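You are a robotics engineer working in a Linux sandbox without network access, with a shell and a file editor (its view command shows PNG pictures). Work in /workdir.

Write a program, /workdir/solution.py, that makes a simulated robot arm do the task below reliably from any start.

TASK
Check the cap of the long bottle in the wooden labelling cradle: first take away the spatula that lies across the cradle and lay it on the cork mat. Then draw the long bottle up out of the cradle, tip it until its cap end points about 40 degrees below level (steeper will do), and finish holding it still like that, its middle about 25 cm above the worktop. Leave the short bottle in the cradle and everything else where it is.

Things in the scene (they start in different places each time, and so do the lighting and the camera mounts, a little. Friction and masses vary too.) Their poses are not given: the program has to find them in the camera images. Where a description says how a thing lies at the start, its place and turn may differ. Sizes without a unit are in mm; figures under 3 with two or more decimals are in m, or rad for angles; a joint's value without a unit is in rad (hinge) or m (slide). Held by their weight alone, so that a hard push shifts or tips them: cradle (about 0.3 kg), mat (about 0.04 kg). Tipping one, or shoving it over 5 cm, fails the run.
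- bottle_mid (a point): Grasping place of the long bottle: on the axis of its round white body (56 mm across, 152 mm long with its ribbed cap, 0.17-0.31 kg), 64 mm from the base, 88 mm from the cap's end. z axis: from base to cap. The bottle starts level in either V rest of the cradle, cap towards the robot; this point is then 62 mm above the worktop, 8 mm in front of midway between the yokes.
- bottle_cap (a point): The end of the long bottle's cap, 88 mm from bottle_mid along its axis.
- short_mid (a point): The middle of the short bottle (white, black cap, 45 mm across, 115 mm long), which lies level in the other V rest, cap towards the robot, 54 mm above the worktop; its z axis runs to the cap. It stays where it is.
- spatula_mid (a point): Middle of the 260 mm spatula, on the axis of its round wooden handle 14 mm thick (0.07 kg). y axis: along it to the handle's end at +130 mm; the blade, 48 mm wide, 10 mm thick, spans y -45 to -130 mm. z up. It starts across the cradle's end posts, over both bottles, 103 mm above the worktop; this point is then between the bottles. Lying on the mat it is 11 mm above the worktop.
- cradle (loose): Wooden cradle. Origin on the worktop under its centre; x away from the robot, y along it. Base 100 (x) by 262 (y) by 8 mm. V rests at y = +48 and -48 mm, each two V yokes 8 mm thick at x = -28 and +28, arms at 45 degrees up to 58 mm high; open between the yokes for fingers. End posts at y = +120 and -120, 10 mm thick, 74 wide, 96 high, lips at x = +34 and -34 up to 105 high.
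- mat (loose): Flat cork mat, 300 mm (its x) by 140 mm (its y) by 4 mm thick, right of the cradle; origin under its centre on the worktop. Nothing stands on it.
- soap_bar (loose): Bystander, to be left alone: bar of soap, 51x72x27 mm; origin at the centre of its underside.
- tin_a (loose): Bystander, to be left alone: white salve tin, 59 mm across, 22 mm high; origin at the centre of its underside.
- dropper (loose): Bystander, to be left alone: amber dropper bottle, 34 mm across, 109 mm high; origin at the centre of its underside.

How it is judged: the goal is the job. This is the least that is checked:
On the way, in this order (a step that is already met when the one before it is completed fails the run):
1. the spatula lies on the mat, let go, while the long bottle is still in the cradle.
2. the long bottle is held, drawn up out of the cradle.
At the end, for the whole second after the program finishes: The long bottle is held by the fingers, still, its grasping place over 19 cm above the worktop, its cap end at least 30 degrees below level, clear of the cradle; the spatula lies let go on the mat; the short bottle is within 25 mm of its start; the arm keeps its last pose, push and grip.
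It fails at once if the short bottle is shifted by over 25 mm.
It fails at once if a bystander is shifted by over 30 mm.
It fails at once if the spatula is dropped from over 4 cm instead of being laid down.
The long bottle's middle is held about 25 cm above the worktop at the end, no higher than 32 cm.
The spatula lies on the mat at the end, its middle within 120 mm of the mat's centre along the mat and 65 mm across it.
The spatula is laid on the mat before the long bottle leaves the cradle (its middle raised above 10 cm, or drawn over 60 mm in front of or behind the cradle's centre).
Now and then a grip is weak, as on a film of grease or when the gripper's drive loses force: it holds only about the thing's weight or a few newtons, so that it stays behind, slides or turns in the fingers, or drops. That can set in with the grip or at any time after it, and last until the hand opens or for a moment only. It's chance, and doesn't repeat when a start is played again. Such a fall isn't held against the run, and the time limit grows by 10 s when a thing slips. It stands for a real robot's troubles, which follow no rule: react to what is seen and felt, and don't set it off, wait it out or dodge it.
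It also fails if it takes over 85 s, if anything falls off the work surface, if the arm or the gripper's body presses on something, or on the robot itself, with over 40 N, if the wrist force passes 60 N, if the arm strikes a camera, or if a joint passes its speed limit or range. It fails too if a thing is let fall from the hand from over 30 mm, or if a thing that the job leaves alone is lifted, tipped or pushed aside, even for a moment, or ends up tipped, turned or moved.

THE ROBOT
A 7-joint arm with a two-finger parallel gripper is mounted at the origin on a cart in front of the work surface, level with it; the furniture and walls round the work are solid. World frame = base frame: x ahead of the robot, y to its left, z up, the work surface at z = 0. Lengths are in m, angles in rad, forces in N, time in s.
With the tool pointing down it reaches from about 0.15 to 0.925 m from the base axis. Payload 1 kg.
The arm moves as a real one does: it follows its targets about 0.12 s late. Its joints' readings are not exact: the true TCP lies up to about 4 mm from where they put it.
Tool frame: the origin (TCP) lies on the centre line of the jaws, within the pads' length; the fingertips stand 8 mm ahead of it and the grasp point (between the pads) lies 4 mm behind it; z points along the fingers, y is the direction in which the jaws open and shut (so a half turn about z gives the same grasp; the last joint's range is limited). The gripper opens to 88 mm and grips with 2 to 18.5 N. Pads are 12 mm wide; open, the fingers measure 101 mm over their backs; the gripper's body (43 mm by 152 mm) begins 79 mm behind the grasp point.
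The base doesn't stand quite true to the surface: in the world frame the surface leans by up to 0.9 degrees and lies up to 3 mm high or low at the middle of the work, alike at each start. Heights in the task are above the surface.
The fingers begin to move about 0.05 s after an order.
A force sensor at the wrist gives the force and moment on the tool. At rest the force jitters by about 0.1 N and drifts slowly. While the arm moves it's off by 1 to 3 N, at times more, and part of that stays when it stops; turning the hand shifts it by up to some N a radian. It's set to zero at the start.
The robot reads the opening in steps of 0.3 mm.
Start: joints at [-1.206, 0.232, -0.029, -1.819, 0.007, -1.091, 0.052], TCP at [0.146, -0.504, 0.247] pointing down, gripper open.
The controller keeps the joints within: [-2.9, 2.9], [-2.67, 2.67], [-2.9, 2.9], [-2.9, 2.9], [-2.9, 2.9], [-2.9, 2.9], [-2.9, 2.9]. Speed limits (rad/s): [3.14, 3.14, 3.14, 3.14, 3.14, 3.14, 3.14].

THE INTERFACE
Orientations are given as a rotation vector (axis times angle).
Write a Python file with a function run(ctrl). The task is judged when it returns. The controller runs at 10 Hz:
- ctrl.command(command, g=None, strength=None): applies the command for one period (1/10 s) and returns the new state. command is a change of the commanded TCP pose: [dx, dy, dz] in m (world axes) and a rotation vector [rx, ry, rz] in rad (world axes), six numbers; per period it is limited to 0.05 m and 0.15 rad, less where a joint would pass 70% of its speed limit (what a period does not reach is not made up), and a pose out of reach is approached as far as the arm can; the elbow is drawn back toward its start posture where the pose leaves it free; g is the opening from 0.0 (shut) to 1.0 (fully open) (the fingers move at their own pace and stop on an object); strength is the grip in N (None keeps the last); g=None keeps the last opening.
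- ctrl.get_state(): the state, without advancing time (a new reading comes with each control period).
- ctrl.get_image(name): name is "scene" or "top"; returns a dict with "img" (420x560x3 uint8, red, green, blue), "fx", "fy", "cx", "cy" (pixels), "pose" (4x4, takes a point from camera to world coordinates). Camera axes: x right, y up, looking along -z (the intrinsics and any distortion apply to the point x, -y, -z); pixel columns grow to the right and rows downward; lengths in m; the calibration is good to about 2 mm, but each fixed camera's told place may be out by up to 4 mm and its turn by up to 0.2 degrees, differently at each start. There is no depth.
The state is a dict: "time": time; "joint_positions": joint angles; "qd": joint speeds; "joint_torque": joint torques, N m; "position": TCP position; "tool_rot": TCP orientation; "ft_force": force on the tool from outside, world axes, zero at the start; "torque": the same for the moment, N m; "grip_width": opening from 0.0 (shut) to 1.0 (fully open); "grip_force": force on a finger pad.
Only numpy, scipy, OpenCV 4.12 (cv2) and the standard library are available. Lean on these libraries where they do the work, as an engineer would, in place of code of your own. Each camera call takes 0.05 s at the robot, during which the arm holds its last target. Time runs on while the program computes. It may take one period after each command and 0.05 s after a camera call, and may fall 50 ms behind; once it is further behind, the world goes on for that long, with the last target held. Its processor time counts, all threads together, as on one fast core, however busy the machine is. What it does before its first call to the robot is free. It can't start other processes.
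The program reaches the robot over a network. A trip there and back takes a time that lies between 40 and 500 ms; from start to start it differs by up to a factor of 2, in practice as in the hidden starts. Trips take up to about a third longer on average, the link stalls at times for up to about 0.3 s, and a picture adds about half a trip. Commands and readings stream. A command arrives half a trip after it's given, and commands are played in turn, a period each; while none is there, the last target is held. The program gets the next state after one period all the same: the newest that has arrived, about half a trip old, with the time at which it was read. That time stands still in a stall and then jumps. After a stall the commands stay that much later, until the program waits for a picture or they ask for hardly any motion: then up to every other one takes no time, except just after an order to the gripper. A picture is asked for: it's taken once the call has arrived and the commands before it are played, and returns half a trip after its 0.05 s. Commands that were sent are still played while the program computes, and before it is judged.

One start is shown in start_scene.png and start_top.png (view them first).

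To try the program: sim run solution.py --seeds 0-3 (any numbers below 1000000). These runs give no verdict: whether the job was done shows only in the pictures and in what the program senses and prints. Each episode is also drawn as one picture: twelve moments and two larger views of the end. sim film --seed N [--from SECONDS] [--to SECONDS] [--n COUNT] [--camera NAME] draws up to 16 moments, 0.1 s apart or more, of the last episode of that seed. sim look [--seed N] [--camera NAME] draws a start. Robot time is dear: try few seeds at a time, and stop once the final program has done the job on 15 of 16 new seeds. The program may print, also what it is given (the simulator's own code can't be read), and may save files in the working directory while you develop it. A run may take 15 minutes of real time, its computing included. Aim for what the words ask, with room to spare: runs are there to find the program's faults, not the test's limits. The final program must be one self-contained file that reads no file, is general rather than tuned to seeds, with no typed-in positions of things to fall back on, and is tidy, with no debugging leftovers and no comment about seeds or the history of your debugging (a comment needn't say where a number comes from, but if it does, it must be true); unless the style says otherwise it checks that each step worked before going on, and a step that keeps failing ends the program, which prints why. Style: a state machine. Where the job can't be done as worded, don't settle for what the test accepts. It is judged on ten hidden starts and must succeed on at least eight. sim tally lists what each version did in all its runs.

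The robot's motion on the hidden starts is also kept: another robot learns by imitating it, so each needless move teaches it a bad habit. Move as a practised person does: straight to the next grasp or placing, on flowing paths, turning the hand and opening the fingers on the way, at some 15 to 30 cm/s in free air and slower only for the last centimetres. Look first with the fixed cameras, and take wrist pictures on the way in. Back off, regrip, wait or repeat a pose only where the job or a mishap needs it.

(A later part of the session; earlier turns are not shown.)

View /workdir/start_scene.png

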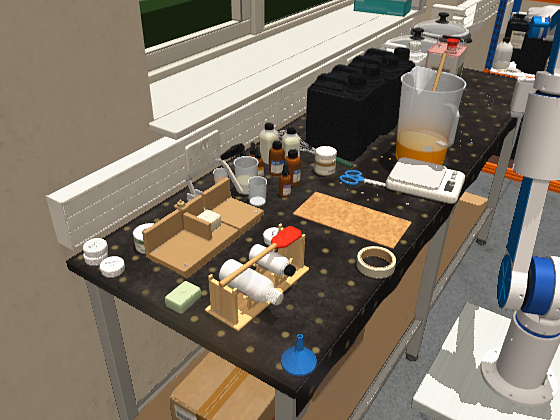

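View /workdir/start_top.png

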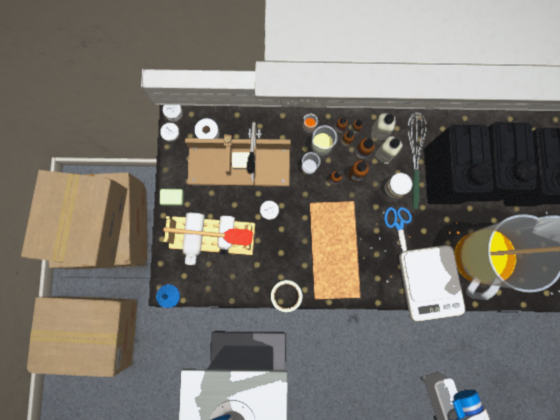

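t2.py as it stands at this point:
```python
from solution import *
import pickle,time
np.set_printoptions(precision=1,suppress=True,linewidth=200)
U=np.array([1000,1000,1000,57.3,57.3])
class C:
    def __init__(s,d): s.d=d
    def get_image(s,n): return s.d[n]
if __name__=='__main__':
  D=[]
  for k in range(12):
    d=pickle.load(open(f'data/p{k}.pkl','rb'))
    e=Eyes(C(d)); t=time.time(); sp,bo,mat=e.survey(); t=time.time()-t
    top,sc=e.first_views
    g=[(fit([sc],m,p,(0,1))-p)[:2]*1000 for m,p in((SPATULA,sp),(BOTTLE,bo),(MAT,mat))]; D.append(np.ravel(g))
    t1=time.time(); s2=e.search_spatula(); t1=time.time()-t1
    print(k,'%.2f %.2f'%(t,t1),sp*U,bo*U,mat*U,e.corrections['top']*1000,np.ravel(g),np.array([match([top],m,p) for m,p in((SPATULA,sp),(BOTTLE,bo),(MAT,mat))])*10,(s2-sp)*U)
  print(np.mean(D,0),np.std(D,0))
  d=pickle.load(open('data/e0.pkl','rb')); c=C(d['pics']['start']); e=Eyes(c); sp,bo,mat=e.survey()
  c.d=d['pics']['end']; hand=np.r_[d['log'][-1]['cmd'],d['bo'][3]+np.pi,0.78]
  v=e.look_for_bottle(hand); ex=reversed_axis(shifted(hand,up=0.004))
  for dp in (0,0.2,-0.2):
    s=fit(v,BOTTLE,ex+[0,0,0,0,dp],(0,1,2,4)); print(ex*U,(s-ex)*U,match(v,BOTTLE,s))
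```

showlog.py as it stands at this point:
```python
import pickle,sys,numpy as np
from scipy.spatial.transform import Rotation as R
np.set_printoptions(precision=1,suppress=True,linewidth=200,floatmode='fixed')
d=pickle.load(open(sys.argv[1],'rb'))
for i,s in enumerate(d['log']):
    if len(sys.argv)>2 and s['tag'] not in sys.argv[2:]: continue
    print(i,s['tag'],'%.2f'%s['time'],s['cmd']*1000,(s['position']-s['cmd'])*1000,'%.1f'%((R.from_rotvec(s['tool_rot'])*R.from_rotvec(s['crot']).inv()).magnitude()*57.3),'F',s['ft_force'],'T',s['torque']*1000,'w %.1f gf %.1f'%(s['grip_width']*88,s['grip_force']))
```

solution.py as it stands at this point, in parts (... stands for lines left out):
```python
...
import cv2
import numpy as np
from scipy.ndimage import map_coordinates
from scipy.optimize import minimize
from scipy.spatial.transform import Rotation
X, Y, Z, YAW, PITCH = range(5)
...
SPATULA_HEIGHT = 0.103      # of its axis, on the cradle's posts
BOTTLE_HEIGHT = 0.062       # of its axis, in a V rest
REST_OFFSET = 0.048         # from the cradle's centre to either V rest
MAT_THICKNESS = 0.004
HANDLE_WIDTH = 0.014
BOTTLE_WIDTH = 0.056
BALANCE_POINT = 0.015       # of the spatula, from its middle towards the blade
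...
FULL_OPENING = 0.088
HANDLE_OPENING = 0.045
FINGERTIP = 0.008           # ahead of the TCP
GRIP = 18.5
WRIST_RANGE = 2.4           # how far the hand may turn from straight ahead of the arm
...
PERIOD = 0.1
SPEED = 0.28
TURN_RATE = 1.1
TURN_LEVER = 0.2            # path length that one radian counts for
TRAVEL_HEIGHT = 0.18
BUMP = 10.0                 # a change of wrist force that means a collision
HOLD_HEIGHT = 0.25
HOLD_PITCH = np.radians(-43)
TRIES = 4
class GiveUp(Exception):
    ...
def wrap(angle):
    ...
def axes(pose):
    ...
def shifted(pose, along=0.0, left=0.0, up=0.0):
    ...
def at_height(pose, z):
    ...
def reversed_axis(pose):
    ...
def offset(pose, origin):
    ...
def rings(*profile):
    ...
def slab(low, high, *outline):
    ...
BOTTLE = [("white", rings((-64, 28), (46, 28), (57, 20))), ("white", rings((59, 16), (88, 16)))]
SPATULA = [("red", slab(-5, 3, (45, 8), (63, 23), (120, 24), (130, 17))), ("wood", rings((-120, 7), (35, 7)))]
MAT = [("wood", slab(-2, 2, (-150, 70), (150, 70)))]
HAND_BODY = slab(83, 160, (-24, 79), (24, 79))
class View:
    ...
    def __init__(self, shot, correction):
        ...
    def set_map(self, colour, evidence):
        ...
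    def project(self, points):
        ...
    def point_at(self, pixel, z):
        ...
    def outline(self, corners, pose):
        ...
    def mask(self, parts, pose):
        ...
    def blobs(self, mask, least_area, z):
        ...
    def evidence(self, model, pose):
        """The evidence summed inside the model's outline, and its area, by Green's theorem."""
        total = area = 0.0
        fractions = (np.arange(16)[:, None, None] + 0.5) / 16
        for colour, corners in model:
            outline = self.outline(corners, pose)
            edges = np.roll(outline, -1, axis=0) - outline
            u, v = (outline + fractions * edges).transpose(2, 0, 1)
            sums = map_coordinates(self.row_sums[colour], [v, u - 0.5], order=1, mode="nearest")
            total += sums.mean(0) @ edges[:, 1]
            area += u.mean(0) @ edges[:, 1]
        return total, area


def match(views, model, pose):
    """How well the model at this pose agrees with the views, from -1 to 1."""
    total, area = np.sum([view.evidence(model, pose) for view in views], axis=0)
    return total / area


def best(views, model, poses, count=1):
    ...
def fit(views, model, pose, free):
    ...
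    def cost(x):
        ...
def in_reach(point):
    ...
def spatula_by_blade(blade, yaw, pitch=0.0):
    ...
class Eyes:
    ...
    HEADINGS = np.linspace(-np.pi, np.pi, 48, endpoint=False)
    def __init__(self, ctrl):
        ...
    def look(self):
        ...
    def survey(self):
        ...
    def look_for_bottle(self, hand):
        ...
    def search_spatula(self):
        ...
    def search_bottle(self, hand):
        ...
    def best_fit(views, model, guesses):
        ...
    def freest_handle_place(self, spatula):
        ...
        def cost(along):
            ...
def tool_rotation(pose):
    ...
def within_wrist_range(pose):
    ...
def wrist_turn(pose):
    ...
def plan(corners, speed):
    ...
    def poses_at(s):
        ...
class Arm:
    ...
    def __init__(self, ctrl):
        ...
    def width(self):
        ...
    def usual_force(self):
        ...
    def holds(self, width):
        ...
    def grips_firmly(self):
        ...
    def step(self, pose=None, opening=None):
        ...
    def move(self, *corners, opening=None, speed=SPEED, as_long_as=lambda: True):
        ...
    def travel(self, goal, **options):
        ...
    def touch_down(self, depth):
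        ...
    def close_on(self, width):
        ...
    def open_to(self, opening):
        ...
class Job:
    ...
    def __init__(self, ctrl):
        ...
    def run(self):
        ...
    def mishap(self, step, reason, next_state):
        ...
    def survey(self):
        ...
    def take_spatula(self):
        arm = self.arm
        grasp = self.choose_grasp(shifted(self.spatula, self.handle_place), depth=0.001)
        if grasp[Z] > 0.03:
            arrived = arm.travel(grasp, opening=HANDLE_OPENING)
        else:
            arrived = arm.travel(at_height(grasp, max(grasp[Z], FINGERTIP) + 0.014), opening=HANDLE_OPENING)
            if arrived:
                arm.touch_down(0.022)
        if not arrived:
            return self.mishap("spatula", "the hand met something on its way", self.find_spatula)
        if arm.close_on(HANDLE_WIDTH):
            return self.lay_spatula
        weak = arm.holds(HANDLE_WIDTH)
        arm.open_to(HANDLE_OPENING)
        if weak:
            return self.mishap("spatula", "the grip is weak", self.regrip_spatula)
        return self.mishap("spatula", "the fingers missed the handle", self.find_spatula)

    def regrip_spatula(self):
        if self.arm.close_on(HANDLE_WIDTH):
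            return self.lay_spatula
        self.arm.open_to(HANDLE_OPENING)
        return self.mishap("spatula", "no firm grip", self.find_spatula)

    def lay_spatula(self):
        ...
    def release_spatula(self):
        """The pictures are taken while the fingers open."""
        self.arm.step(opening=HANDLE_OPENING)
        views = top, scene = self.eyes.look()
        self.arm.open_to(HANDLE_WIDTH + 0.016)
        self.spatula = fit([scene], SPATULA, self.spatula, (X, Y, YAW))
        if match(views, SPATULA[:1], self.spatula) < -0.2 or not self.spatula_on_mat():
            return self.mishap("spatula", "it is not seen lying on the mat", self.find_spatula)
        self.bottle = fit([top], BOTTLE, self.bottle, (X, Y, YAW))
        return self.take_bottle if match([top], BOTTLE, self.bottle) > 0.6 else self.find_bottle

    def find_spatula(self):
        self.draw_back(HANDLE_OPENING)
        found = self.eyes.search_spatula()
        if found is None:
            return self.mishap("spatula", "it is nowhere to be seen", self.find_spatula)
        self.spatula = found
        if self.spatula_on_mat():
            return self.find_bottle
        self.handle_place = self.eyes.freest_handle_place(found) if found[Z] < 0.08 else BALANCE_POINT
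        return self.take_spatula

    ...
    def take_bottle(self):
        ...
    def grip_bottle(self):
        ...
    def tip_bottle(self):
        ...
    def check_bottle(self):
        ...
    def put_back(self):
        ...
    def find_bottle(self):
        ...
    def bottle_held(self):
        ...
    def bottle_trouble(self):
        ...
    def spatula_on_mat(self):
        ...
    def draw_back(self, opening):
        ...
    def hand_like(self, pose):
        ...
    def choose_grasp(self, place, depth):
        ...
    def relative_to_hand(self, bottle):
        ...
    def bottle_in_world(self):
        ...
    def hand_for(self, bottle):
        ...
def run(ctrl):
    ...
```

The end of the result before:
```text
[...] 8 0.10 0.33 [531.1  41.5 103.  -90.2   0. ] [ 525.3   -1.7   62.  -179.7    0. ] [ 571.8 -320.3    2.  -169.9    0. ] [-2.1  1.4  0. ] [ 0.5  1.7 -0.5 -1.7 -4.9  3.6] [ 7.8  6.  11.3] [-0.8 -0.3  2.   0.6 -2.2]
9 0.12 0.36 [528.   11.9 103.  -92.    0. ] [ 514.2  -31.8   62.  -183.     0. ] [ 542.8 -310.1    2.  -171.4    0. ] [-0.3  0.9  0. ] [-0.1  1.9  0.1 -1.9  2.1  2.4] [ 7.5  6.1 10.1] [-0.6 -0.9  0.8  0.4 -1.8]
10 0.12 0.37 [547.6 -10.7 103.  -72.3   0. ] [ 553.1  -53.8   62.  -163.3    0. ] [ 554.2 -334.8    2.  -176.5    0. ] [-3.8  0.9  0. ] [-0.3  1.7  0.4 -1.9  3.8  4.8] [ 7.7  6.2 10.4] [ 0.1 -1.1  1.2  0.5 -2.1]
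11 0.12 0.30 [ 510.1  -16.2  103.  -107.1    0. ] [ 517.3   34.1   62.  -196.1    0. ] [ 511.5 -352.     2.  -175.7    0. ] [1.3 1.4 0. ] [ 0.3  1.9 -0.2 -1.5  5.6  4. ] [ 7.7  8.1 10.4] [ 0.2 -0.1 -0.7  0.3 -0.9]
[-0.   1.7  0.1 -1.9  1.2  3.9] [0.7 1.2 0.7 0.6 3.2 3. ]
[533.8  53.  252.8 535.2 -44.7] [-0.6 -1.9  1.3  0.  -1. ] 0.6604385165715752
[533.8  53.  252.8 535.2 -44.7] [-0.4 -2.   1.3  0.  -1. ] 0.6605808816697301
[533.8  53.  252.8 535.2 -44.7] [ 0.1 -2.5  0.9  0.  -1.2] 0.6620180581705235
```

```bash
cd /workdir; python3 - <<'E'
s=open('solution.py').read()
a=s.index('        """The evidence summed inside'); b=s.index('def match(')
s=s[:a]+'''        """The evidence summed inside the model's outline, row by row, and the outline's area."""
        total = area = 0.0
        for colour, corners in model:
            u, v = self.outline(corners, pose).T
            spacing = np.ptp(v) / 48
            rows = v.min() + spacing * (np.arange(48) + 0.5)
            share = (rows[:, None] - v) / (np.roll(v, -1) - v + 1e-9)
            cuts = np.where((share >= 0) & (share <= 1), u + share * (np.roll(u, -1) - u), np.nan)
            ends = np.array([np.fmin.reduce(cuts, axis=1), np.fmax.reduce(cuts, axis=1)])
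            left, right = map_coordinates(self.row_sums[colour], [[rows, rows], ends - 0.5], order=1, mode="nearest")
            total += spacing * np.sum(right - left)
            area += spacing * np.sum(ends[1] - ends[0])
        return total, area


'''+s[b:]
open('solution.py','w').write(s)
E
python3 t2.py
cat > harness.py <<'E'

# ---- development wrapper: logs, and can inject a fault
import pickle, os
FAULTS = __FAULTS__
_run = run
class _Tap:
    def __init__(s, ctrl, fault):
        s.c=ctrl; s.log=[]; s.pics=[]; s.tag=''; s.fault=fault; s.n=0; s.active=False; s.used=False
        s.cmd=ctrl.get_state()['position'].copy(); s.g=1.0; s.left=0
    def get_state(s): return s.c.get_state()
    def get_image(s,n):
        im=s.c.get_image(n); s.pics.append((s.tag,n,im,len(s.log))); return im
    def command(s,c,g=None,strength=None):
        s.n+=1
        if g is not None: s.g=g
        f=s.fault
        if f and not s.used and s.tag==f[0] and s.n>=f[1]: s.active=s.used=True; s.left=f[3]; print('INJECT',f)
        if s.active and (s.g>0 or s.left<=0): s.active=False; g=s.g
        if s.active:
            s.left-=1
            if f[2]=='open': g=s.w+0.05
            else: strength=2.0
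        st=s.c.command(c,g,strength); s.cmd=s.cmd+c[:3]
        if not s.active: s.w=st['grip_width']
        if s.active and f[2]=='hidden': st=dict(st,grip_force=18.5 if st['grip_force']>0.5 else 0)
        s.log.append(dict(st,cmd=s.cmd.copy(),crot=s.job.arm.rotation.as_rotvec(),tag=s.tag)); return st
def run(ctrl):
    import zlib
    np.set_printoptions(precision=1,suppress=True,linewidth=200)
    k=0
    while os.path.exists(f'data/__NAME___{k}.pkl'): k+=1
    tap=_Tap(ctrl,FAULTS[k%len(FAULTS)] if FAULTS else None); job=tap.job=Job(tap); state=job.survey; seq=[]; rec=[]
    try:
        while state:
            tap.tag=state.__name__; tap.n=0; seq.append('%s@%.1f'%(tap.tag,job.arm.state['time'])); state=state()
            rec.append((tap.tag,job.arm.pose.copy(),job.spatula,job.bottle,job.mat))
            if tap.tag=='lay_spatula': print('touch z %.1f'%(job.arm.pose[2]*1000))
            if tap.tag=='find_spatula': print('spatula',job.spatula*[1000,1000,1000,57.3,57.3],job.handle_place)
            if tap.tag=='find_bottle': print('bottle',job.bottle*[1000,1000,1000,57.3,57.3])
    except GiveUp as e: print('Stopped',e)
    print(k,' '.join(seq))
    tap.tag='after'; tap.get_image('top'); tap.get_image('scene')
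    pickle.dump(dict(log=tap.log,pics=tap.pics,rec=rec,corr=job.eyes.corrections),open(f'data/__NAME___{k}.pkl','wb'))
E
cat > dev.sh <<'E'
#!/bin/bash
# dev.sh name seeds faults
sed -e "s/__NAME__/$1/g" -e "s/__FAULTS__/${3:-None}/" harness.py | cat solution.py - > dev_$1.py
sim run dev_$1.py --seeds $2
E
chmod +x dev.sh; time ./dev.sh a 1-4
```

```text
0 0.13 0.35 [543.6  -1.7 103.  -96.4   0. ] [ 536.4   53.1   62.  -184.8    0. ] [ 569.  -300.9    2.  -171.6    0. ] [-3.7  0.1  0. ] [-1.2  3.5  1.4 -3.2 -2.9  4. ] [7.6 8.3 9.7] [-0.1 -0.1 -2.   0.2 -0.9]
1 0.14 0.41 [536.1  38.2 103.  -73.9   0. ] [ 513.2   83.4   62.  -164.3    0. ] [ 512.1 -367.6    2.    -5.1    0. ] [1.1 0.9 0. ] [-0.5  1.9  0.3 -1.8 -1.7  9. ] [7.6 8.2 9.7] [ 0.  -0.2  0.3  0.4 -1.3]
2 0.11 0.47 [507.5 -14.1 103.  -74.5   0. ] [ 512.4  -59.4   62.  -164.2    0. ] [ 592.2 -325.     2.  -164.4    0. ] [1.6 1.6 0. ] [-0.7  1.   0.7 -1.4 -0.1  0.4] [7.5 6.1 9.7] [-0.  -0.2 -0.7  0.1 -0.6]
3 0.15 0.65 [ 514.1   -8.5  103.  -100.4    0. ] [ 516.4   45.8   62.  -191.     0. ] [ 525.8 -306.8    2.  -178.9    0. ] [-2.4  3.6  0. ] [ 0.7  3.5 -0.6 -3.7  0.   5.8] [7.6 8.1 9.8] [-0.1  0.1 -0.2  0.3 -1.4]
4 0.15 0.56 [544.8 -12.6 103.  -99.4   0. ] [ 541.2   39.4   62.  -190.3    0. ] [ 519.2 -337.6    2.  -181.2    0. ] [2.2 0.6 0. ] [ 0.1  2.3  0.  -2.2 -0.1  2.3] [7.7 8.1 9.7] [ 0.1 -0.2 -0.9  0.1 -0.6]
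5 0.15 0.63 [525.   22.2 103.  -84.3   0. ] [ 513.    73.5   62.  -176.1    0. ] [ 574.6 -352.3    2.  -165.7    0. ] [2.1 0.7 0. ] [ 0.1  1.8 -0.1 -1.9  0.2  3.2] [7.6 7.9 9.8] [-0.2  0.4  0.6  0.4 -1.2]
6 0.16 0.57 [502.4  53.7 103.  -77.5   0. ] [ 508.6    5.7   62.  -168.5    0. ] [ 586.3 -283.3    2.  -158.8    0. ] [1.8 0.7 0. ] [ 0.1  0.7 -0.2 -0.8 -1.6  3.6] [7.2 5.7 9.8] [-0.1 -0.3  0.7  0.2 -0.8]
7 0.16 0.58 [589.4  76.  103.  -87.2   0. ] [ 588.3   32.7   62.  -175.5    0. ] [ 536.8 -323.5    2.    -3.9    0. ] [2.4 0.3 0. ] [ 0.4  1.7 -0.4 -1.5 -0.6  3.7] [7.9 5.5 9.8] [-0.1  0.3  0.7  0.5 -1. ]
8 0.16 0.55 [531.3  41.3 103.  -90.1   0. ] [ 525.8   -1.9   62.  -180.1    0. ] [ 570.7 -320.9    2.  -168.5    0. ] [-2.1  1.3  0. ] [ 0.4  1.8 -0.3 -2.  -3.4  4.7] [7.8 5.9 9.7] [-0.4 -0.1  0.8  0.3 -1.6]
9 0.16 0.40 [527.7  11.7 103.  -91.8   0. ] [ 515.3  -31.7   62.  -182.9    0. ] [ 545.7 -310.7    2.  -177.3    0. ] [-0.5  0.9  0. ] [ 0.8  2.  -0.7 -2.2 -0.7  2.3] [7.5 6.  9.7] [-0.1 -1.3  0.3  0.1 -1.8]
10 0.15 0.58 [547.6 -10.8 103.  -72.3   0. ] [ 553.6  -53.7   62.  -163.1    0. ] [ 557.6 -334.7    2.  -176.1    0. ] [-3.9  0.8  0. ] [-0.1  2.  -0.1 -1.9  0.7  4.9] [7.7 6.1 9.8] [-0.2 -0.2  2.1  0.6 -2.2]
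11 0.13 0.47 [ 510.1  -16.4  103.  -107.     0. ] [ 517.9   34.2   62.  -195.8    0. ] [ 518.5 -351.5    2.  -174.4    0. ] [1.2 1.5 0. ] [ 0.5  2.1 -0.4 -2.  -1.4  3.8] [7.7 8.1 9.6] [-0.5 -0.9 -0.   0.4 -1.5]
[ 0.   2.  -0.  -2.1 -1.   4. ] [0.6 0.8 0.6 0.7 1.2 2. ]
[533.8  53.  252.8 535.2 -44.7] [-0.2 -1.9  1.6  0.  -0.8] 0.6560342531311404
[533.8  53.  252.8 535.2 -44.7] [-0.2 -1.9  1.5  0.  -0.7] 0.6560529170535336
[533.8  53.  252.8 535.2 -44.7] [-0.3 -1.9  1.6  0.  -0.8] 0.6560769669289782
seed 1: ran (18.37 s, 0.14 s of it while the program computed)
  peaks (forces smoothed over 0.04 s; joint_speed as a share of its limit): {'wrist_N': 8.29, 'joint_speed': 0.42}
  printed:
    touch z 7.0
    Done: the long bottle is held 25 cm up, its cap 45 degrees below level.
    0 survey@0.0 take_spatula@0.0 lay_spatula@4.4 release_spatula@9.4 take_bottle@10.1 grip_bottle@13.4 tip_bottle@13.9 check_bottle@15.7
seed 2: ran (19.13 s, 0.06 s of it while the program computed)
  peaks (forces smoothed over 0.04 s; joint_speed as a share of its limit): {'wrist_N': 13.16, 'joint_speed': 0.51}
  printed:
    touch z 7.7
    Done: the long bottle is held 25 cm up, its cap 45 degrees below level.
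    0 survey@0.0 take_spatula@0.0 lay_spatula@4.3 release_spatula@9.9 take_bottle@10.8 grip_bottle@13.7 tip_bottle@14.2 check_bottle@16.0
seed 3: ran (19.46 s, 0.11 s of it while the program computed)
  peaks (forces smoothed over 0.04 s; joint_speed as a share of its limit): {'wrist_N': 10.36, 'joint_speed': 0.4}
  printed:
    touch z 7.7
    Done: the long bottle is held 25 cm up, its cap 44 degrees below level.
    0 survey@0.0 take_spatula@0.0 lay_spatula@4.2 release_spatula@9.5 take_bottle@10.2 grip_bottle@14.6 tip_bottle@15.1 check_bottle@16.9
seed 4: ran (19.11 s, 0.06 s of it while the program computed)
  peaks (forces smoothed over 0.04 s; joint_speed as a share of its limit): {'wrist_N': 10.42, 'joint_speed': 0.49}
  printed:
    touch z 7.4
    Done: the long bottle is held 25 cm up, its cap 42 degrees below level.
    0 survey@0.0 take_spatula@0.0 lay_spatula@4.2 release_spatula@10.3 take_bottle@11.2 grip_bottle@14.2 tip_bottle@14.7 check_bottle@16.5
seed 1 drawn, picture: /workdir/pics/film_17_1.png
seed 2 drawn, picture: /workdir/pics/film_17_2.png
seed 3 drawn, picture: /workdir/pics/film_17_3.png
seed 4 drawn, picture: /workdir/pics/film_17_4.png
4 run

real	1m25.922s
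user	0m0.049s
sys	0m0.028s
```

View /workdir/pics/film_17_1.png

```bash
cd /workdir; python3 showlog.py data/a_0.pkl lay_spatula release_spatula take_bottle grip_bottle tip_bottle check_bottle| cut -c1-150
```

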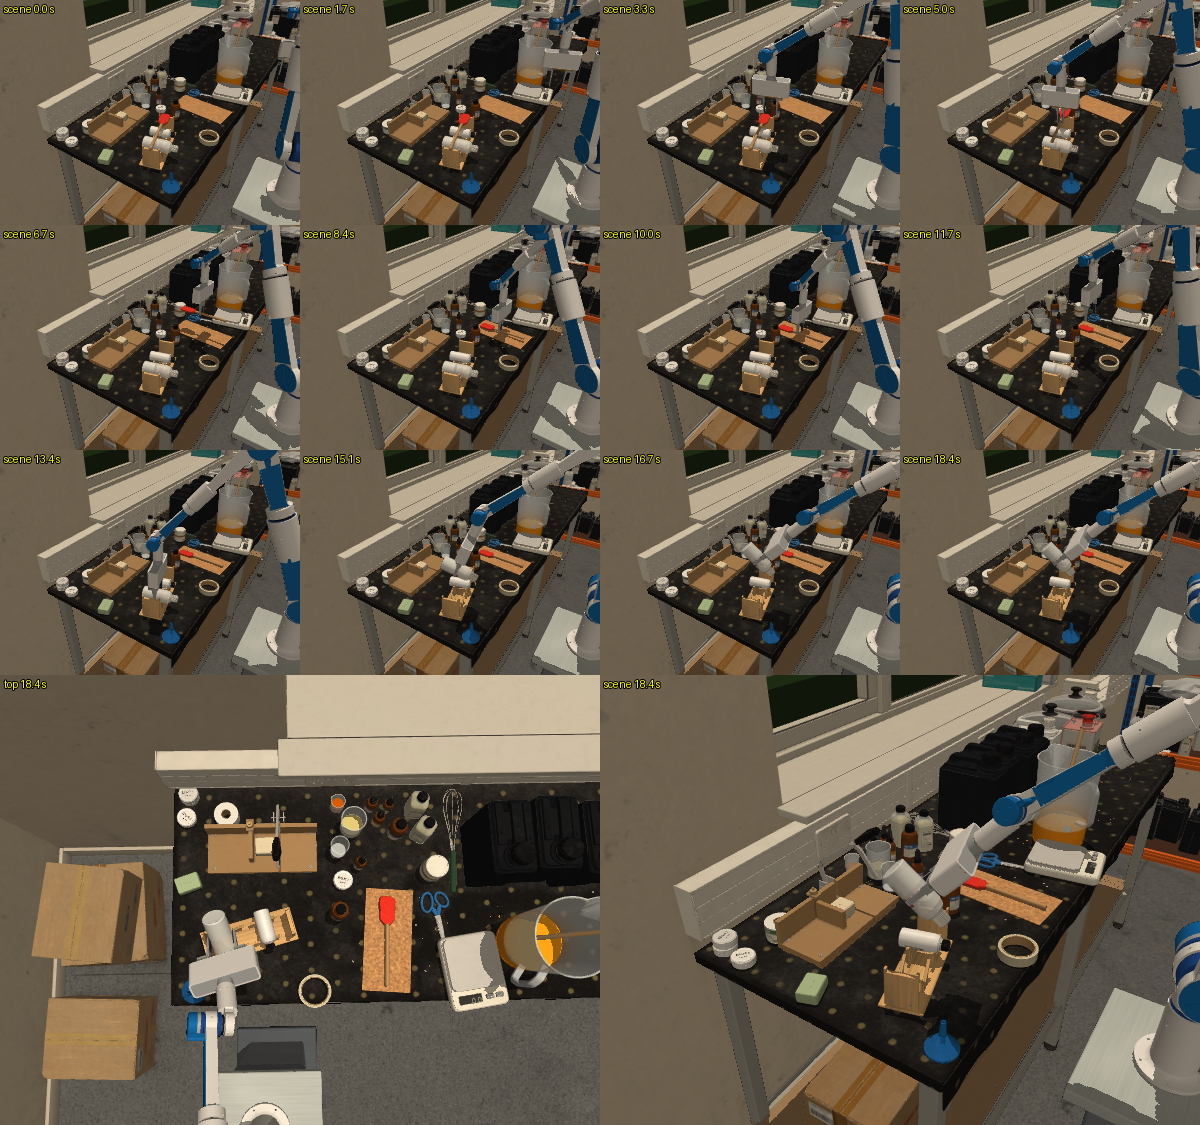

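```text
37 lay_spatula 4.26 [511.6 -28.5 106.2] [-0.7 -0.5 -3.7] 0.1 F [-0.2 -0.0 -0.2] T [ 19.5  18.5 -11.6] w 12.6 gf 18.5
38 lay_spatula 4.37 [511.6 -28.5 114.7] [ -0.4  -0.5 -12.1] 0.1 F [-0.2 -0.2 -0.8] T [ 3.8 20.1 -8.1] w 12.6 gf 18.5
39 lay_spatula 4.47 [511.6 -28.6 127.6] [ -0.6  -0.4 -23.6] 0.2 F [-0.0  0.1 -0.9] T [30.8 10.3  4.7] w 12.6 gf 18.5
40 lay_spatula 4.57 [512.1 -30.9 144.5] [ -1.2   1.9 -34.1] 0.2 F [-0.1  0.3 -0.9] T [22.3 -0.0 15.7] w 12.6 gf 18.5
41 lay_spatula 4.67 [514.0 -39.5 161.8] [ -2.7  10.4 -39.8] 0.7 F [ 0.2  0.1 -0.9] T [21.8  9.9  6.8] w 12.6 gf 18.5
42 lay_spatula 4.77 [517.4 -55.3 173.6] [ -5.5  24.8 -36.3] 2.8 F [-0.8  0.3 -1.6] T [ 42.8   7.6 -20.4] w 12.6 gf 18.5
43 lay_spatula 4.86 [521.9 -75.4 179.1] [ -8.4  40.2 -26.3] 5.9 F [-0.0  1.1 -1.6] T [60.8 25.9  7.7] w 12.6 gf 18.5
44 lay_spatula 4.97 [526.5 -96.2 180.0] [ -9.5  49.0 -11.4] 8.1 F [-0.4  0.3 -0.8] T [33.5 15.9 12.8] w 12.6 gf 18.5
45 lay_spatula 5.06 [ 531.1 -117.0  180.0] [-10.3  53.9  -2.6] 9.6 F [ 0.4 -0.2 -0.3] T [23.4  7.3  1.2] w 12.6 gf 18.5
46 lay_spatula 5.17 [ 535.6 -137.8  180.0] [-10.0  52.9   2.1] 9.4 F [ 0.4 -0.5 -0.8] T [22.3  9.7  1.4] w 12.6 gf 18.5
47 lay_spatula 5.26 [ 540.2 -158.6  180.0] [-10.7  54.7   2.7] 9.9 F [ 1.2 -1.3 -0.6] T [ 7.9 -2.6  7.3] w 12.6 gf 18.5
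48 lay_spatula 5.37 [ 544.8 -179.4  180.0] [-10.4  52.9   2.7] 9.4 F [ 1.2 -0.0 -0.2] T [ 7.2 -2.5  0.0] w 12.6 gf 18.5
49 lay_spatula 5.47 [ 549.4 -200.2  180.0] [-10.4  53.0   2.7] 9.4 F [-0.3  0.4 -1.5] T [16.3 -2.1  9.1] w 12.6 gf 18.5
50 lay_spatula 5.57 [ 554.0 -220.9  180.0] [-10.3  53.0   2.7] 9.4 F [ 1.1 -0.2 -0.5] T [15.1 -2.4 -2.0] w 12.6 gf 18.5
51 lay_spatula 5.67 [ 558.6 -241.7  180.0] [-10.3  53.0   2.7] 9.4 F [-0.1 -0.2 -0.2] T [-3.6 -8.3 -2.3] w 12.6 gf 18.5
52 lay_spatula 5.77 [ 563.1 -262.5  180.0] [-10.2  53.0   2.8] 9.4 F [-0.2 -0.2 -0.4] T [ 5.1 -8.6 -3.5] w 12.6 gf 18.5
53 lay_spatula 5.87 [ 567.7 -283.3  178.3] [-10.1  53.0   4.5] 9.4 F [-0.1  0.9 -0.7] T [ 12.7 -11.6   1.7] w 12.6 gf 18.5
54 lay_spatula 5.97 [ 571.9 -302.4  169.4] [-9.7 51.3 13.3] 9.4 F [ 0.1  0.6 -0.5] T [-1.9  5.4 15.3] w 12.6 gf 18.5
55 lay_spatula 6.07 [ 575.1 -316.7  152.6] [-8.0 44.8 29.2] 9.0 F [-0.0 -1.2 -0.2] T [-13.8 -24.6   5.7] w 12.6 gf 18.5
56 lay_spatula 6.16 [ 576.9 -324.8  131.1] [-5.4 34.4 45.8] 7.8 F [-0.2 -1.7 -0.5] T [-16.4 -39.3   3.0] w 12.6 gf 18.5
57 lay_spatula 6.27 [ 577.6 -328.2  109.6] [-2.3 19.7 53.8] 5.0 F [-0.6  0.5 -0.5] T [-36.1 -13.1  -1.3] w 12.6 gf 18.5
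58 lay_spatula 6.37 [ 577.8 -329.1   90.0] [-0.4  9.2 54.4] 2.7 F [-0.1  0.6 -1.2] T [ -6.7 -17.6  16.6] w 12.6 gf 18.5
59 lay_spatula 6.46 [ 577.8 -329.1   72.7] [ 0.8  1.8 53.2] 1.2 F [ 0.4 -1.3 -0.8] T [-27.4 -14.9  -8.3] w 12.6 gf 18.5
60 lay_spatula 6.57 [ 577.8 -329.1   57.8] [ 1.3 -1.1 46.0] 0.4 F [-0.1 -0.1 -0.7] T [ -9.3 -11.8   9.1] w 12.6 gf 18.5
61 lay_spatula 6.66 [ 577.8 -329.1   45.4] [ 1.5 -1.3 41.3] 0.3 F [ 0.0  0.9 -1.4] T [  3.5 -10.7   3.8] w 12.6 gf 18.5
62 lay_spatula 6.77 [ 577.8 -329.1   35.4] [ 1.5 -1.1 33.3] 0.2 F [ 0.6  0.6 -0.7] T [ 3.7  1.4 -7.2] w 12.6 gf 18.5
63 lay_spatula 6.87 [ 577.8 -329.1   27.8] [ 1.1 -0.7 26.2] 0.1 F [ 0.2 -0.4 -1.6] T [-9.0 -8.9 13.6] w 12.6 gf 18.5
64 lay_spatula 6.97 [ 577.8 -329.1   22.8] [ 0.6 -0.5 19.3] 0.1 F [ 0.3  0.2 -1.1] T [ 5.0 -8.3 -5.8] w 12.6 gf 18.5
65 lay_spatula 7.06 [ 577.8 -329.1   20.0] [ 0.4 -0.6 13.6] 0.1 F [ 0.3 -0.5 -0.8] T [  1.4 -22.5  -0.4] w 12.6 gf 18.5
66 lay_spatula 7.16 [ 577.8 -329.1   20.0] [ 0.2 -0.6  6.9] 0.1 F [-0.0 -0.6 -1.2] T [  1.1 -13.0  -9.9] w 12.6 gf 18.5
67 lay_spatula 7.27 [ 577.8 -329.1   20.0] [ 0.1 -0.6  2.5] 0.1 F [ 0.1 -0.4 -1.1] T [ 4.3 -4.1  1.1] w 12.6 gf 18.5
68 lay_spatula 7.32 [ 577.8 -329.1   18.8] [ 0.0 -0.6  2.8] 0.1 F [-0.3 -0.4 -1.1] T [ 2.8 -7.9  5.8] w 12.6 gf 18.5
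69 lay_spatula 7.47 [ 577.8 -329.1   17.6] [ 0.1 -0.6  2.9] 0.1 F [-0.1 -0.3 -0.9] T [ -2.3 -16.0  -1.6] w 12.6 gf 18.5
70 lay_spatula 7.57 [ 577.8 -329.1   16.5] [ 0.0 -0.6  3.6] 0.1 F [-0.0 -0.5 -1.1] T [ -0.5 -14.1  12.8] w 12.6 gf 18.5
71 lay_spatula 7.67 [ 577.8 -329.1   16.1] [ 0.1 -0.6  3.4] 0.1 F [-0.2 -0.5 -0.8] T [  3.0 -17.4   4.3] w 12.6 gf 18.5
72 lay_spatula 7.77 [ 577.8 -329.1   15.6] [ 0.2 -0.5  3.3] 0.1 F [-0.0 -0.5 -0.8] T [  6.2 -16.6  12.3] w 12.6 gf 18.5
73 lay_spatula 7.86 [ 577.8 -329.1   14.9] [ 0.3 -0.6  3.4] 0.1 F [-0.2 -0.5 -0.8] T [  4.9 -18.9   0.2] w 12.6 gf 18.5
74 lay_spatula 7.97 [ 577.8 -329.1   14.3] [ 0.2 -0.6  3.2] 0.1 F [ 0.0 -0.4 -0.7] T [  4.4 -21.2  10.6] w 12.6 gf 18.5
75 lay_spatula 8.07 [ 577.8 -329.1   13.5] [ 0.2 -0.6  3.2] 0.1 F [ 0.1 -0.4 -0.8] T [  6.4 -17.5  -0.3] w 12.6 gf 18.5
76 lay_spatula 8.16 [ 577.8 -329.1   12.7] [ 0.1 -0.5  3.3] 0.1 F [-0.2 -0.5 -1.0] T [-1.7 -9.4 10.1] w 12.6 gf 18.5
77 lay_spatula 8.27 [ 577.8 -329.1   12.0] [ 0.1 -0.5  3.2] 0.1 F [-0.1 -0.4 -0.8] T [ 8.1 -7.6  1.2] w 12.6 gf 18.5
78 lay_spatula 8.36 [ 577.8 -329.1   11.2] [ 0.1 -0.5  3.3] 0.1 F [-0.0 -0.5 -0.8] T [  2.5  -1.3 -12.3] w 12.6 gf 18.5
79 lay_spatula 8.47 [ 577.8 -329.1   10.5] [ 0.1 -0.5  3.1] 0.1 F [-0.0 -0.5 -0.8] T [ -8.9 -19.5   9.3] w 12.6 gf 18.5
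80 lay_spatula 8.57 [ 577.8 -329.1    9.6] [ 0.1 -0.5  3.2] 0.1 F [ 0.0 -0.4 -1.0] T [ -6.0 -15.7   2.3] w 12.6 gf 18.5
81 lay_spatula 8.67 [ 577.8 -329.1    8.8] [ 0.1 -0.5  3.2] 0.1 F [-0.1 -0.4 -0.7] T [ -5.0 -12.2  -3.1] w 12.6 gf 18.5
82 lay_spatula 8.77 [ 577.8 -329.1    8.1] [ 0.1 -0.5  3.3] 0.1 F [-0.2 -0.2 -0.9] T [ -7.0 -11.0  10.0] w 12.6 gf 18.5
83 lay_spatula 8.87 [ 577.8 -329.1    7.3] [ 0.1 -0.5  3.2] 0.1 F [-0.2 -0.4 -1.1] T [ 3.6 -4.6 -0.1] w 12.6 gf 18.5
84 lay_spatula 8.97 [ 577.8 -329.1    6.5] [ 0.1 -0.5  3.2] 0.1 F [ 0.2 -0.5 -1.1] T [ 13.7 -16.4  -1.5] w 12.6 gf 18.5
85 lay_spatula 9.06 [ 577.8 -329.1    5.7] [ 0.1 -0.5  3.3] 0.1 F [-0.0 -0.2 -1.0] T [  4.3 -15.0  14.4] w 12.6 gf 18.5
86 lay_spatula 9.17 [ 577.8 -329.1    5.0] [ 0.1 -0.5  3.2] 0.1 F [ 0.1 -0.3 -0.7] T [  2.2 -10.1  -0.8] w 12.6 gf 18.5
87 lay_spatula 9.27 [ 577.8 -329.1    4.2] [ 0.1 -0.5  3.2] 0.1 F [-0.2 -0.3 -0.5] T [14.5 -6.1  5.4] w 12.6 gf 18.6
88 lay_spatula 9.37 [ 577.8 -329.1    3.4] [ 0.1 -0.6  3.8] 0.1 F [-1.2  0.5  2.7] T [183.9 177.7  18.2] w 12.6 gf 19.8
89 lay_spatula 9.47 [ 577.8 -329.1    7.7] [ 0.3 -0.7 -0.6] 0.1 F [-2.0  1.0  6.7] T [325.5 367.6   0.3] w 12.6 gf 20.8
90 release_spatula 9.57 [ 577.8 -329.1    7.7] [ 0.6 -1.0 -0.6] 0.1 F [-2.4  1.3  8.7] T [393.8 441.1  13.8] w 12.6 gf 21.2
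91 release_spatula 10.21 [ 577.8 -329.1    7.7] [-0.4 -0.2 -0.1] 0.2 F [ 0.0 -0.5  0.1] T [-25.1 -23.9  11.0] w 44.9 gf 0.1
92 take_bottle 10.32 [ 577.8 -329.1   12.0] [-0.5 -0.1 -4.3] 0.2 F [-0.2 -0.6 -0.2] T [ -5.2 -14.5 -15.2] w 43.6 gf 0.0
93 take_bottle 10.42 [ 577.8 -329.1   20.5] [ -0.4   0.3 -12.5] 0.2 F [-0.3 -0.7 -0.4] T [-5.6  2.5 14.9] w 35.6 gf 0.0
94 take_bottle 10.52 [ 577.8 -329.1   33.5] [ -0.7   0.5 -22.8] 0.2 F [-0.4 -0.4 -0.3] T [-5.5  6.2 13.7] w 50.2 gf 0.0
95 take_bottle 10.62 [ 577.8 -329.1   50.9] [ -1.4   0.6 -33.5] 0.3 F [-0.3 -1.1 -1.1] T [ 2.3  2.7 12.0] w 68.5 gf 0.0
96 take_bottle 10.71 [ 577.8 -329.1   72.7] [ -1.1   0.3 -44.8] 0.3 F [ 0.6 -0.3 -0.8] T [-11.7  12.8  -5.6] w 83.8 gf 0.0
97 take_bottle 10.82 [ 577.8 -329.0   98.8] [ -0.5  -0.2 -53.5] 0.2 F [-0.3  0.3 -0.1] T [ -0.9 -14.0  19.6] w 87.5 gf 0.0
98 take_bottle 10.91 [ 577.4 -327.2  126.5] [  0.2  -2.1 -62.7] 0.2 F [-0.2 -0.8 -0.3] T [-0.9 -7.4 -2.9] w 87.8 gf 0.0
99 take_bottle 11.02 [ 576.1 -321.7  153.6] [  1.5  -7.7 -63.7] 1.2 F [ 0.0 -0.6 -0.1] T [-27.6 -16.1   6.9] w 88.1 gf 0.0
100 take_bottle 11.12 [ 573.9 -312.3  171.2] [  3.5 -16.0 -54.4] 3.9 F [ 0.4 -0.1 -1.0] T [-20.4  -7.9  -2.6] w 88.1 gf 0.0
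101 take_bottle 11.22 [ 571.7 -303.0  178.2] [  5.0 -21.5 -34.4] 7.2 F [-0.2 -0.4  1.3] T [-12.7   1.7   6.8] w 88.1 gf 0.0
102 take_bottle 11.32 [ 569.6 -293.6  180.0] [  6.3 -23.6 -14.5] 8.4 F [-1.1 -0.4  0.0] T [-9.4  1.9  0.8] w 88.1 gf 0.0
103 take_bottle 11.42 [ 567.4 -284.2  180.0] [  7.2 -24.0  -2.1] 8.7 F [ 0.5 -0.4  0.4] T [-6.4  2.3 11.2] w 88.1 gf 0.0
104 take_bottle 11.52 [ 565.2 -274.9  180.0] [  6.8 -23.8   2.1] 8.8 F [ 0.1  0.0 -0.0] T [-5.1 -2.2 15.8] w 88.1 gf 0.0
105 take_bottle 11.62 [ 563.0 -265.5  180.0] [  6.2 -23.5   2.9] 8.8 F [ 0.4 -0.2 -0.4] T [ -7.9 -15.1  19.7] w 88.1 gf 0.0
106 take_bottle 11.71 [ 560.9 -256.2  180.0] [  6.3 -24.3   2.8] 9.4 F [-0.0  0.3  0.2] T [ 3.7 -6.7 -1.4] w 88.1 gf 0.0
107 take_bottle 11.82 [ 558.7 -246.8  180.0] [  6.2 -24.1   2.8] 9.2 F [-0.3 -0.4 -1.3] T [ 8.3 -1.0 14.9] w 88.1 gf 0.0
108 take_bottle 11.92 [ 556.5 -237.5  180.0] [  6.2 -24.2   2.8] 9.3 F [ 0.9 -0.2  0.3] T [-0.5 -1.0  5.4] w 88.1 gf 0.0
109 take_bottle 12.02 [ 554.3 -228.1  180.0] [  6.2 -24.2   2.8] 9.3 F [ 0.6 -0.5 -0.6] T [  8.3  -2.2 -15.0] w 88.1 gf 0.0
110 take_bottle 12.12 [ 552.2 -218.8  180.0] [  6.2 -24.2   2.8] 9.3 F [0.2 0.2 0.6] T [ 11.5 -10.8   1.3] w 88.1 gf 0.0
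111 take_bottle 12.21 [ 550.0 -209.4  180.0] [  6.4 -25.0   2.8] 9.8 F [-0.4 -0.5  0.6] T [8.5 0.9 8.8] w 88.1 gf 0.0
112 take_bottle 12.31 [ 547.8 -200.0  180.0] [  6.4 -25.2   2.8] 9.9 F [-0.7  0.2  0.4] T [ 8.7 -5.6  3.1] w 88.1 gf 0.0
113 take_bottle 12.42 [ 545.7 -190.7  180.0] [  6.0 -25.0   2.8] 9.4 F [ 0.4  0.3 -0.6] T [  2.4  -5.9 -13.7] w 88.1 gf 0.0
114 take_bottle 12.52 [ 543.5 -181.3  180.0] [  5.8 -25.5   2.8] 9.5 F [ 0.1 -0.9  0.1] T [-7.7  2.9  0.8] w 88.1 gf 0.0
115 take_bottle 12.62 [ 541.3 -172.0  180.0] [  5.8 -25.6   2.8] 9.5 F [ 0.5 -0.1 -0.1] T [ 7.9 -3.7 -4.6] w 88.1 gf 0.0
116 take_bottle 12.72 [ 539.1 -162.6  180.0] [  5.8 -25.7   2.8] 9.5 F [0.2 1.2 0.2] T [ 6.5 -3.2 -7.2] w 88.1 gf 0.0
117 take_bottle 12.82 [ 537.0 -153.3  180.0] [  5.8 -25.7   2.8] 9.5 F [-0.5 -0.4 -0.4] T [-6.7  6.1  1.0] w 88.1 gf 0.0
118 take_bottle 12.92 [ 534.8 -143.9  180.0] [  5.9 -25.6   2.7] 9.5 F [ 1.3  0.5 -0.3] T [ 9.7  1.3 -3.8] w 88.1 gf 0.0
119 take_bottle 12.99 [ 532.6 -134.6  180.0] [  6.4 -28.0   2.7] 11.0 F [0.3 0.3 0.1] T [ 8.3 11.6 -1.0] w 88.1 gf 0.0
120 take_bottle 13.12 [ 530.4 -125.2  180.0] [  5.9 -25.6   2.7] 9.5 F [-0.4 -0.3 -0.3] T [-18.1  13.8  -0.8] w 88.1 gf 0.0
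121 take_bottle 13.21 [ 528.3 -115.8  180.0] [  6.2 -26.4   2.7] 10.0 F [-1.0  0.5 -0.3] T [11.5  3.8  9.3] w 88.1 gf 0.0
122 take_bottle 13.32 [ 526.1 -106.5  180.0] [  6.0 -25.6   2.7] 9.5 F [-1.1 -1.1  0.7] T [ 8.6  9.6 -6.5] w 88.1 gf 0.0
123 take_bottle 13.42 [523.9 -97.1 180.0] [  6.1 -25.6   2.7] 9.5 F [-0.7 -0.5  0.5] T [-2.9 10.5  3.8] w 88.1 gf 0.0
124 take_bottle 13.52 [521.7 -87.8 179.0] [  6.1 -25.6   3.8] 9.5 F [-0.3 -0.7 -1.2] T [10.8 -1.7 -2.4] w 88.1 gf 0.0
125 take_bottle 13.62 [519.6 -78.4 173.7] [  6.2 -25.7   9.0] 9.5 F [-0.5 -1.0 -1.1] T [ 8.1 22.6 -3.7] w 88.1 gf 0.0
126 take_bottle 13.72 [517.6 -69.9 162.0] [  6.1 -24.8  20.1] 9.5 F [-1.2 -0.5 -0.2] T [-2.4 10.0 -8.3] w 88.1 gf 0.0
127 take_bottle 13.82 [516.3 -64.2 145.2] [  5.6 -21.0  33.5] 8.9 F [-0.0 -1.1  0.1] T [-9.0 15.9  4.2] w 88.1 gf 0.0
128 take_bottle 13.92 [515.6 -61.2 127.0] [  4.7 -15.4  44.1] 7.0 F [-0.2  0.2 -0.1] T [1.8 7.6 9.3] w 88.1 gf 0.0
129 take_bottle 14.01 [515.3 -59.9 110.0] [ 3.9 -9.5 48.8] 4.7 F [-1.3  0.0  0.6] T [ 7.8 15.0 15.4] w 88.1 gf 0.0
130 take_bottle 14.12 [515.2 -59.5  95.0] [ 3.0 -3.9 45.1] 2.3 F [-1.7  0.4 -0.1] T [3.9 8.9 0.2] w 88.1 gf 0.0
131 take_bottle 14.22 [515.2 -59.5  82.5] [ 2.3 -1.7 40.1] 1.0 F [-0.5 -0.1 -0.4] T [-2.7 20.1 -3.4] w 88.1 gf 0.0
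132 take_bottle 14.32 [515.2 -59.5  72.5] [ 2.0 -0.8 34.1] 0.5 F [-0.1  0.1 -0.0] T [2.9 7.2 3.6] w 88.1 gf 0.0
133 take_bottle 14.42 [515.2 -59.5  64.9] [ 2.0 -0.6 27.9] 0.4 F [-0.4  0.4  0.2] T [19.4 -1.1  9.7] w 88.1 gf 0.0
134 take_bottle 14.52 [515.2 -59.5  59.8] [ 1.5 -0.7 20.8] 0.3 F [-0.6  0.2 -0.1] T [-5.3 11.0  0.4] w 88.1 gf 0.0
135 take_bottle 14.61 [515.2 -59.5  57.0] [ 0.9 -0.7 14.6] 0.2 F [-0.5 -0.5 -0.2] T [-3.2 10.0  8.1] w 88.1 gf 0.0
136 grip_bottle 14.72 [515.2 -59.5  57.0] [ 0.5 -0.7  7.0] 0.2 F [-0.9  0.1 -0.0] T [-2.3  3.1 -6.0] w 88.1 gf 0.0
137 grip_bottle 14.82 [515.2 -59.5  57.0] [ 0.3 -0.5  2.8] 0.1 F [-0.6 -0.2 -0.1] T [4.7 5.9 9.6] w 87.1 gf 0.0
138 grip_bottle 14.92 [515.2 -59.5  57.0] [-0.4 -0.4  1.0] 0.1 F [-0.6 -0.4 -0.4] T [-13.1   3.7  -7.0] w 73.5 gf 0.0
139 grip_bottle 15.02 [515.2 -59.5  57.0] [-1.3  0.7  0.4] 0.1 F [-1.8  2.6  1.1] T [507.8 203.4 -17.4] w 55.5 gf 1.3
140 grip_bottle 15.12 [515.2 -59.5  57.0] [-0.9  0.3  0.4] 0.1 F [-1.0  0.9 -0.1] T [221.4 128.9   4.0] w 54.9 gf 18.5
141 tip_bottle 15.21 [515.2 -59.5  61.0] [-0.9  0.3 -3.6] 0.1 F [-1.6  1.4 -0.0] T [279.6 200.1   6.3] w 54.9 gf 18.5
142 tip_bottle 15.32 [515.2 -59.5  69.2] [ -0.7   0.0 -11.7] 0.1 F [-1.3  1.0 -2.0] T [190.1 137.4  -1.8] w 54.9 gf 18.5
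143 tip_bottle 15.42 [515.2 -59.5  81.6] [ -0.9  -0.5 -22.9] 0.1 F [-0.2  0.4 -3.3] T [ 31.8  14.9 -13.3] w 54.9 gf 18.5
144 tip_bottle 15.52 [515.2 -59.5  98.1] [ -1.0  -1.0 -33.4] 0.1 F [ 0.1 -0.1 -3.5] T [ 0.1 12.9  2.2] w 54.9 gf 18.5
145 tip_bottle 15.62 [515.3 -59.5 117.4] [ -0.6  -1.0 -41.5] 0.2 F [ 0.2  0.5 -3.4] T [ 0.1 -3.3 -2.5] w 54.9 gf 18.5
146 tip_bottle 15.72 [515.4 -59.5 136.6] [ -0.2  -0.8 -45.5] 1.1 F [ 0.3 -0.3 -3.3] T [ 8.4 11.2 -9.2] w 54.9 gf 18.5
147 tip_bottle 15.81 [515.6 -59.4 155.9] [  0.2  -0.5 -48.2] 2.6 F [-0.2  0.0 -3.9] T [-8.1  0.7 11.8] w 54.9 gf 18.5
148 tip_bottle 15.92 [516.0 -59.3 174.5] [  1.1   0.5 -45.5] 4.2 F [-0.2 -0.2 -3.7] T [ 8.9  4.3 -8.4] w 54.9 gf 18.5
149 tip_bottle 16.02 [516.3 -59.2 189.5] [  1.8   0.8 -40.7] 6.1 F [-0.4 -1.2 -3.4] T [-24.4  62.1   3.8] w 54.9 gf 18.5
150 tip_bottle 16.12 [516.6 -59.1 201.5] [  1.5   1.1 -33.9] 7.0 F [-1.3  0.3 -3.9] T [-21.6 129.0   9.9] w 54.9 gf 18.5
151 tip_bottle 16.21 [516.9 -59.1 211.7] [  1.0   1.3 -28.6] 7.6 F [ 0.4 -0.4 -2.4] T [-57.0 195.6   1.9] w 54.9 gf 18.5
152 tip_bottle 16.31 [517.2 -59.0 220.6] [  0.6   1.5 -23.7] 7.1 F [-0.2 -0.3 -2.1] T [-69.1 265.3   1.6] w 54.9 gf 18.5
153 tip_bottle 16.42 [517.4 -58.9 228.2] [  0.2   1.7 -19.3] 6.0 F [-2.1 -0.5 -2.5] T [-93.6 322.6   0.2] w 54.9 gf 18.5
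154 tip_bottle 16.51 [517.6 -58.9 234.6] [ -0.0   1.7 -16.9] 5.6 F [-1.3 -0.4 -2.8] T [-93.5 369.8   1.3] w 54.9 gf 18.5
155 tip_bottle 16.62 [517.7 -58.8 239.8] [ -0.0   1.6 -13.1] 4.4 F [-0.6  0.3 -2.5] T [-107.8  413.5    5.0] w 54.9 gf 18.5
156 tip_bottle 16.72 [517.8 -58.8 243.7] [  0.1   1.4 -10.0] 3.6 F [-0.2 -0.6 -2.5] T [-116.7  457.8    4.3] w 54.9 gf 18.5
157 tip_bottle 16.82 [517.9 -58.8 246.3] [ 0.2  1.1 -6.8] 2.8 F [-0.3 -0.2 -3.2] T [-131.0  502.6    3.8] w 54.9 gf 18.5
158 tip_bottle 16.91 [517.9 -58.8 247.7] [ 0.3  0.9 -4.0] 2.1 F [-0.5  0.9 -3.1] T [-134.2  506.9   28.7] w 54.9 gf 18.5
159 check_bottle 17.02 [517.9 -58.8 247.7] [ 0.3 -0.2 -0.4] 1.1 F [-0.2  0.0 -2.8] T [-140.9  526.9    5.6] w 54.9 gf 18.5
160 check_bottle 17.64 [517.9 -58.8 247.7] [ 0.1 -0.4  1.2] 0.1 F [-0.2  0.1 -3.1] T [-143.0  545.6   10.6] w 54.9 gf 18.5
```

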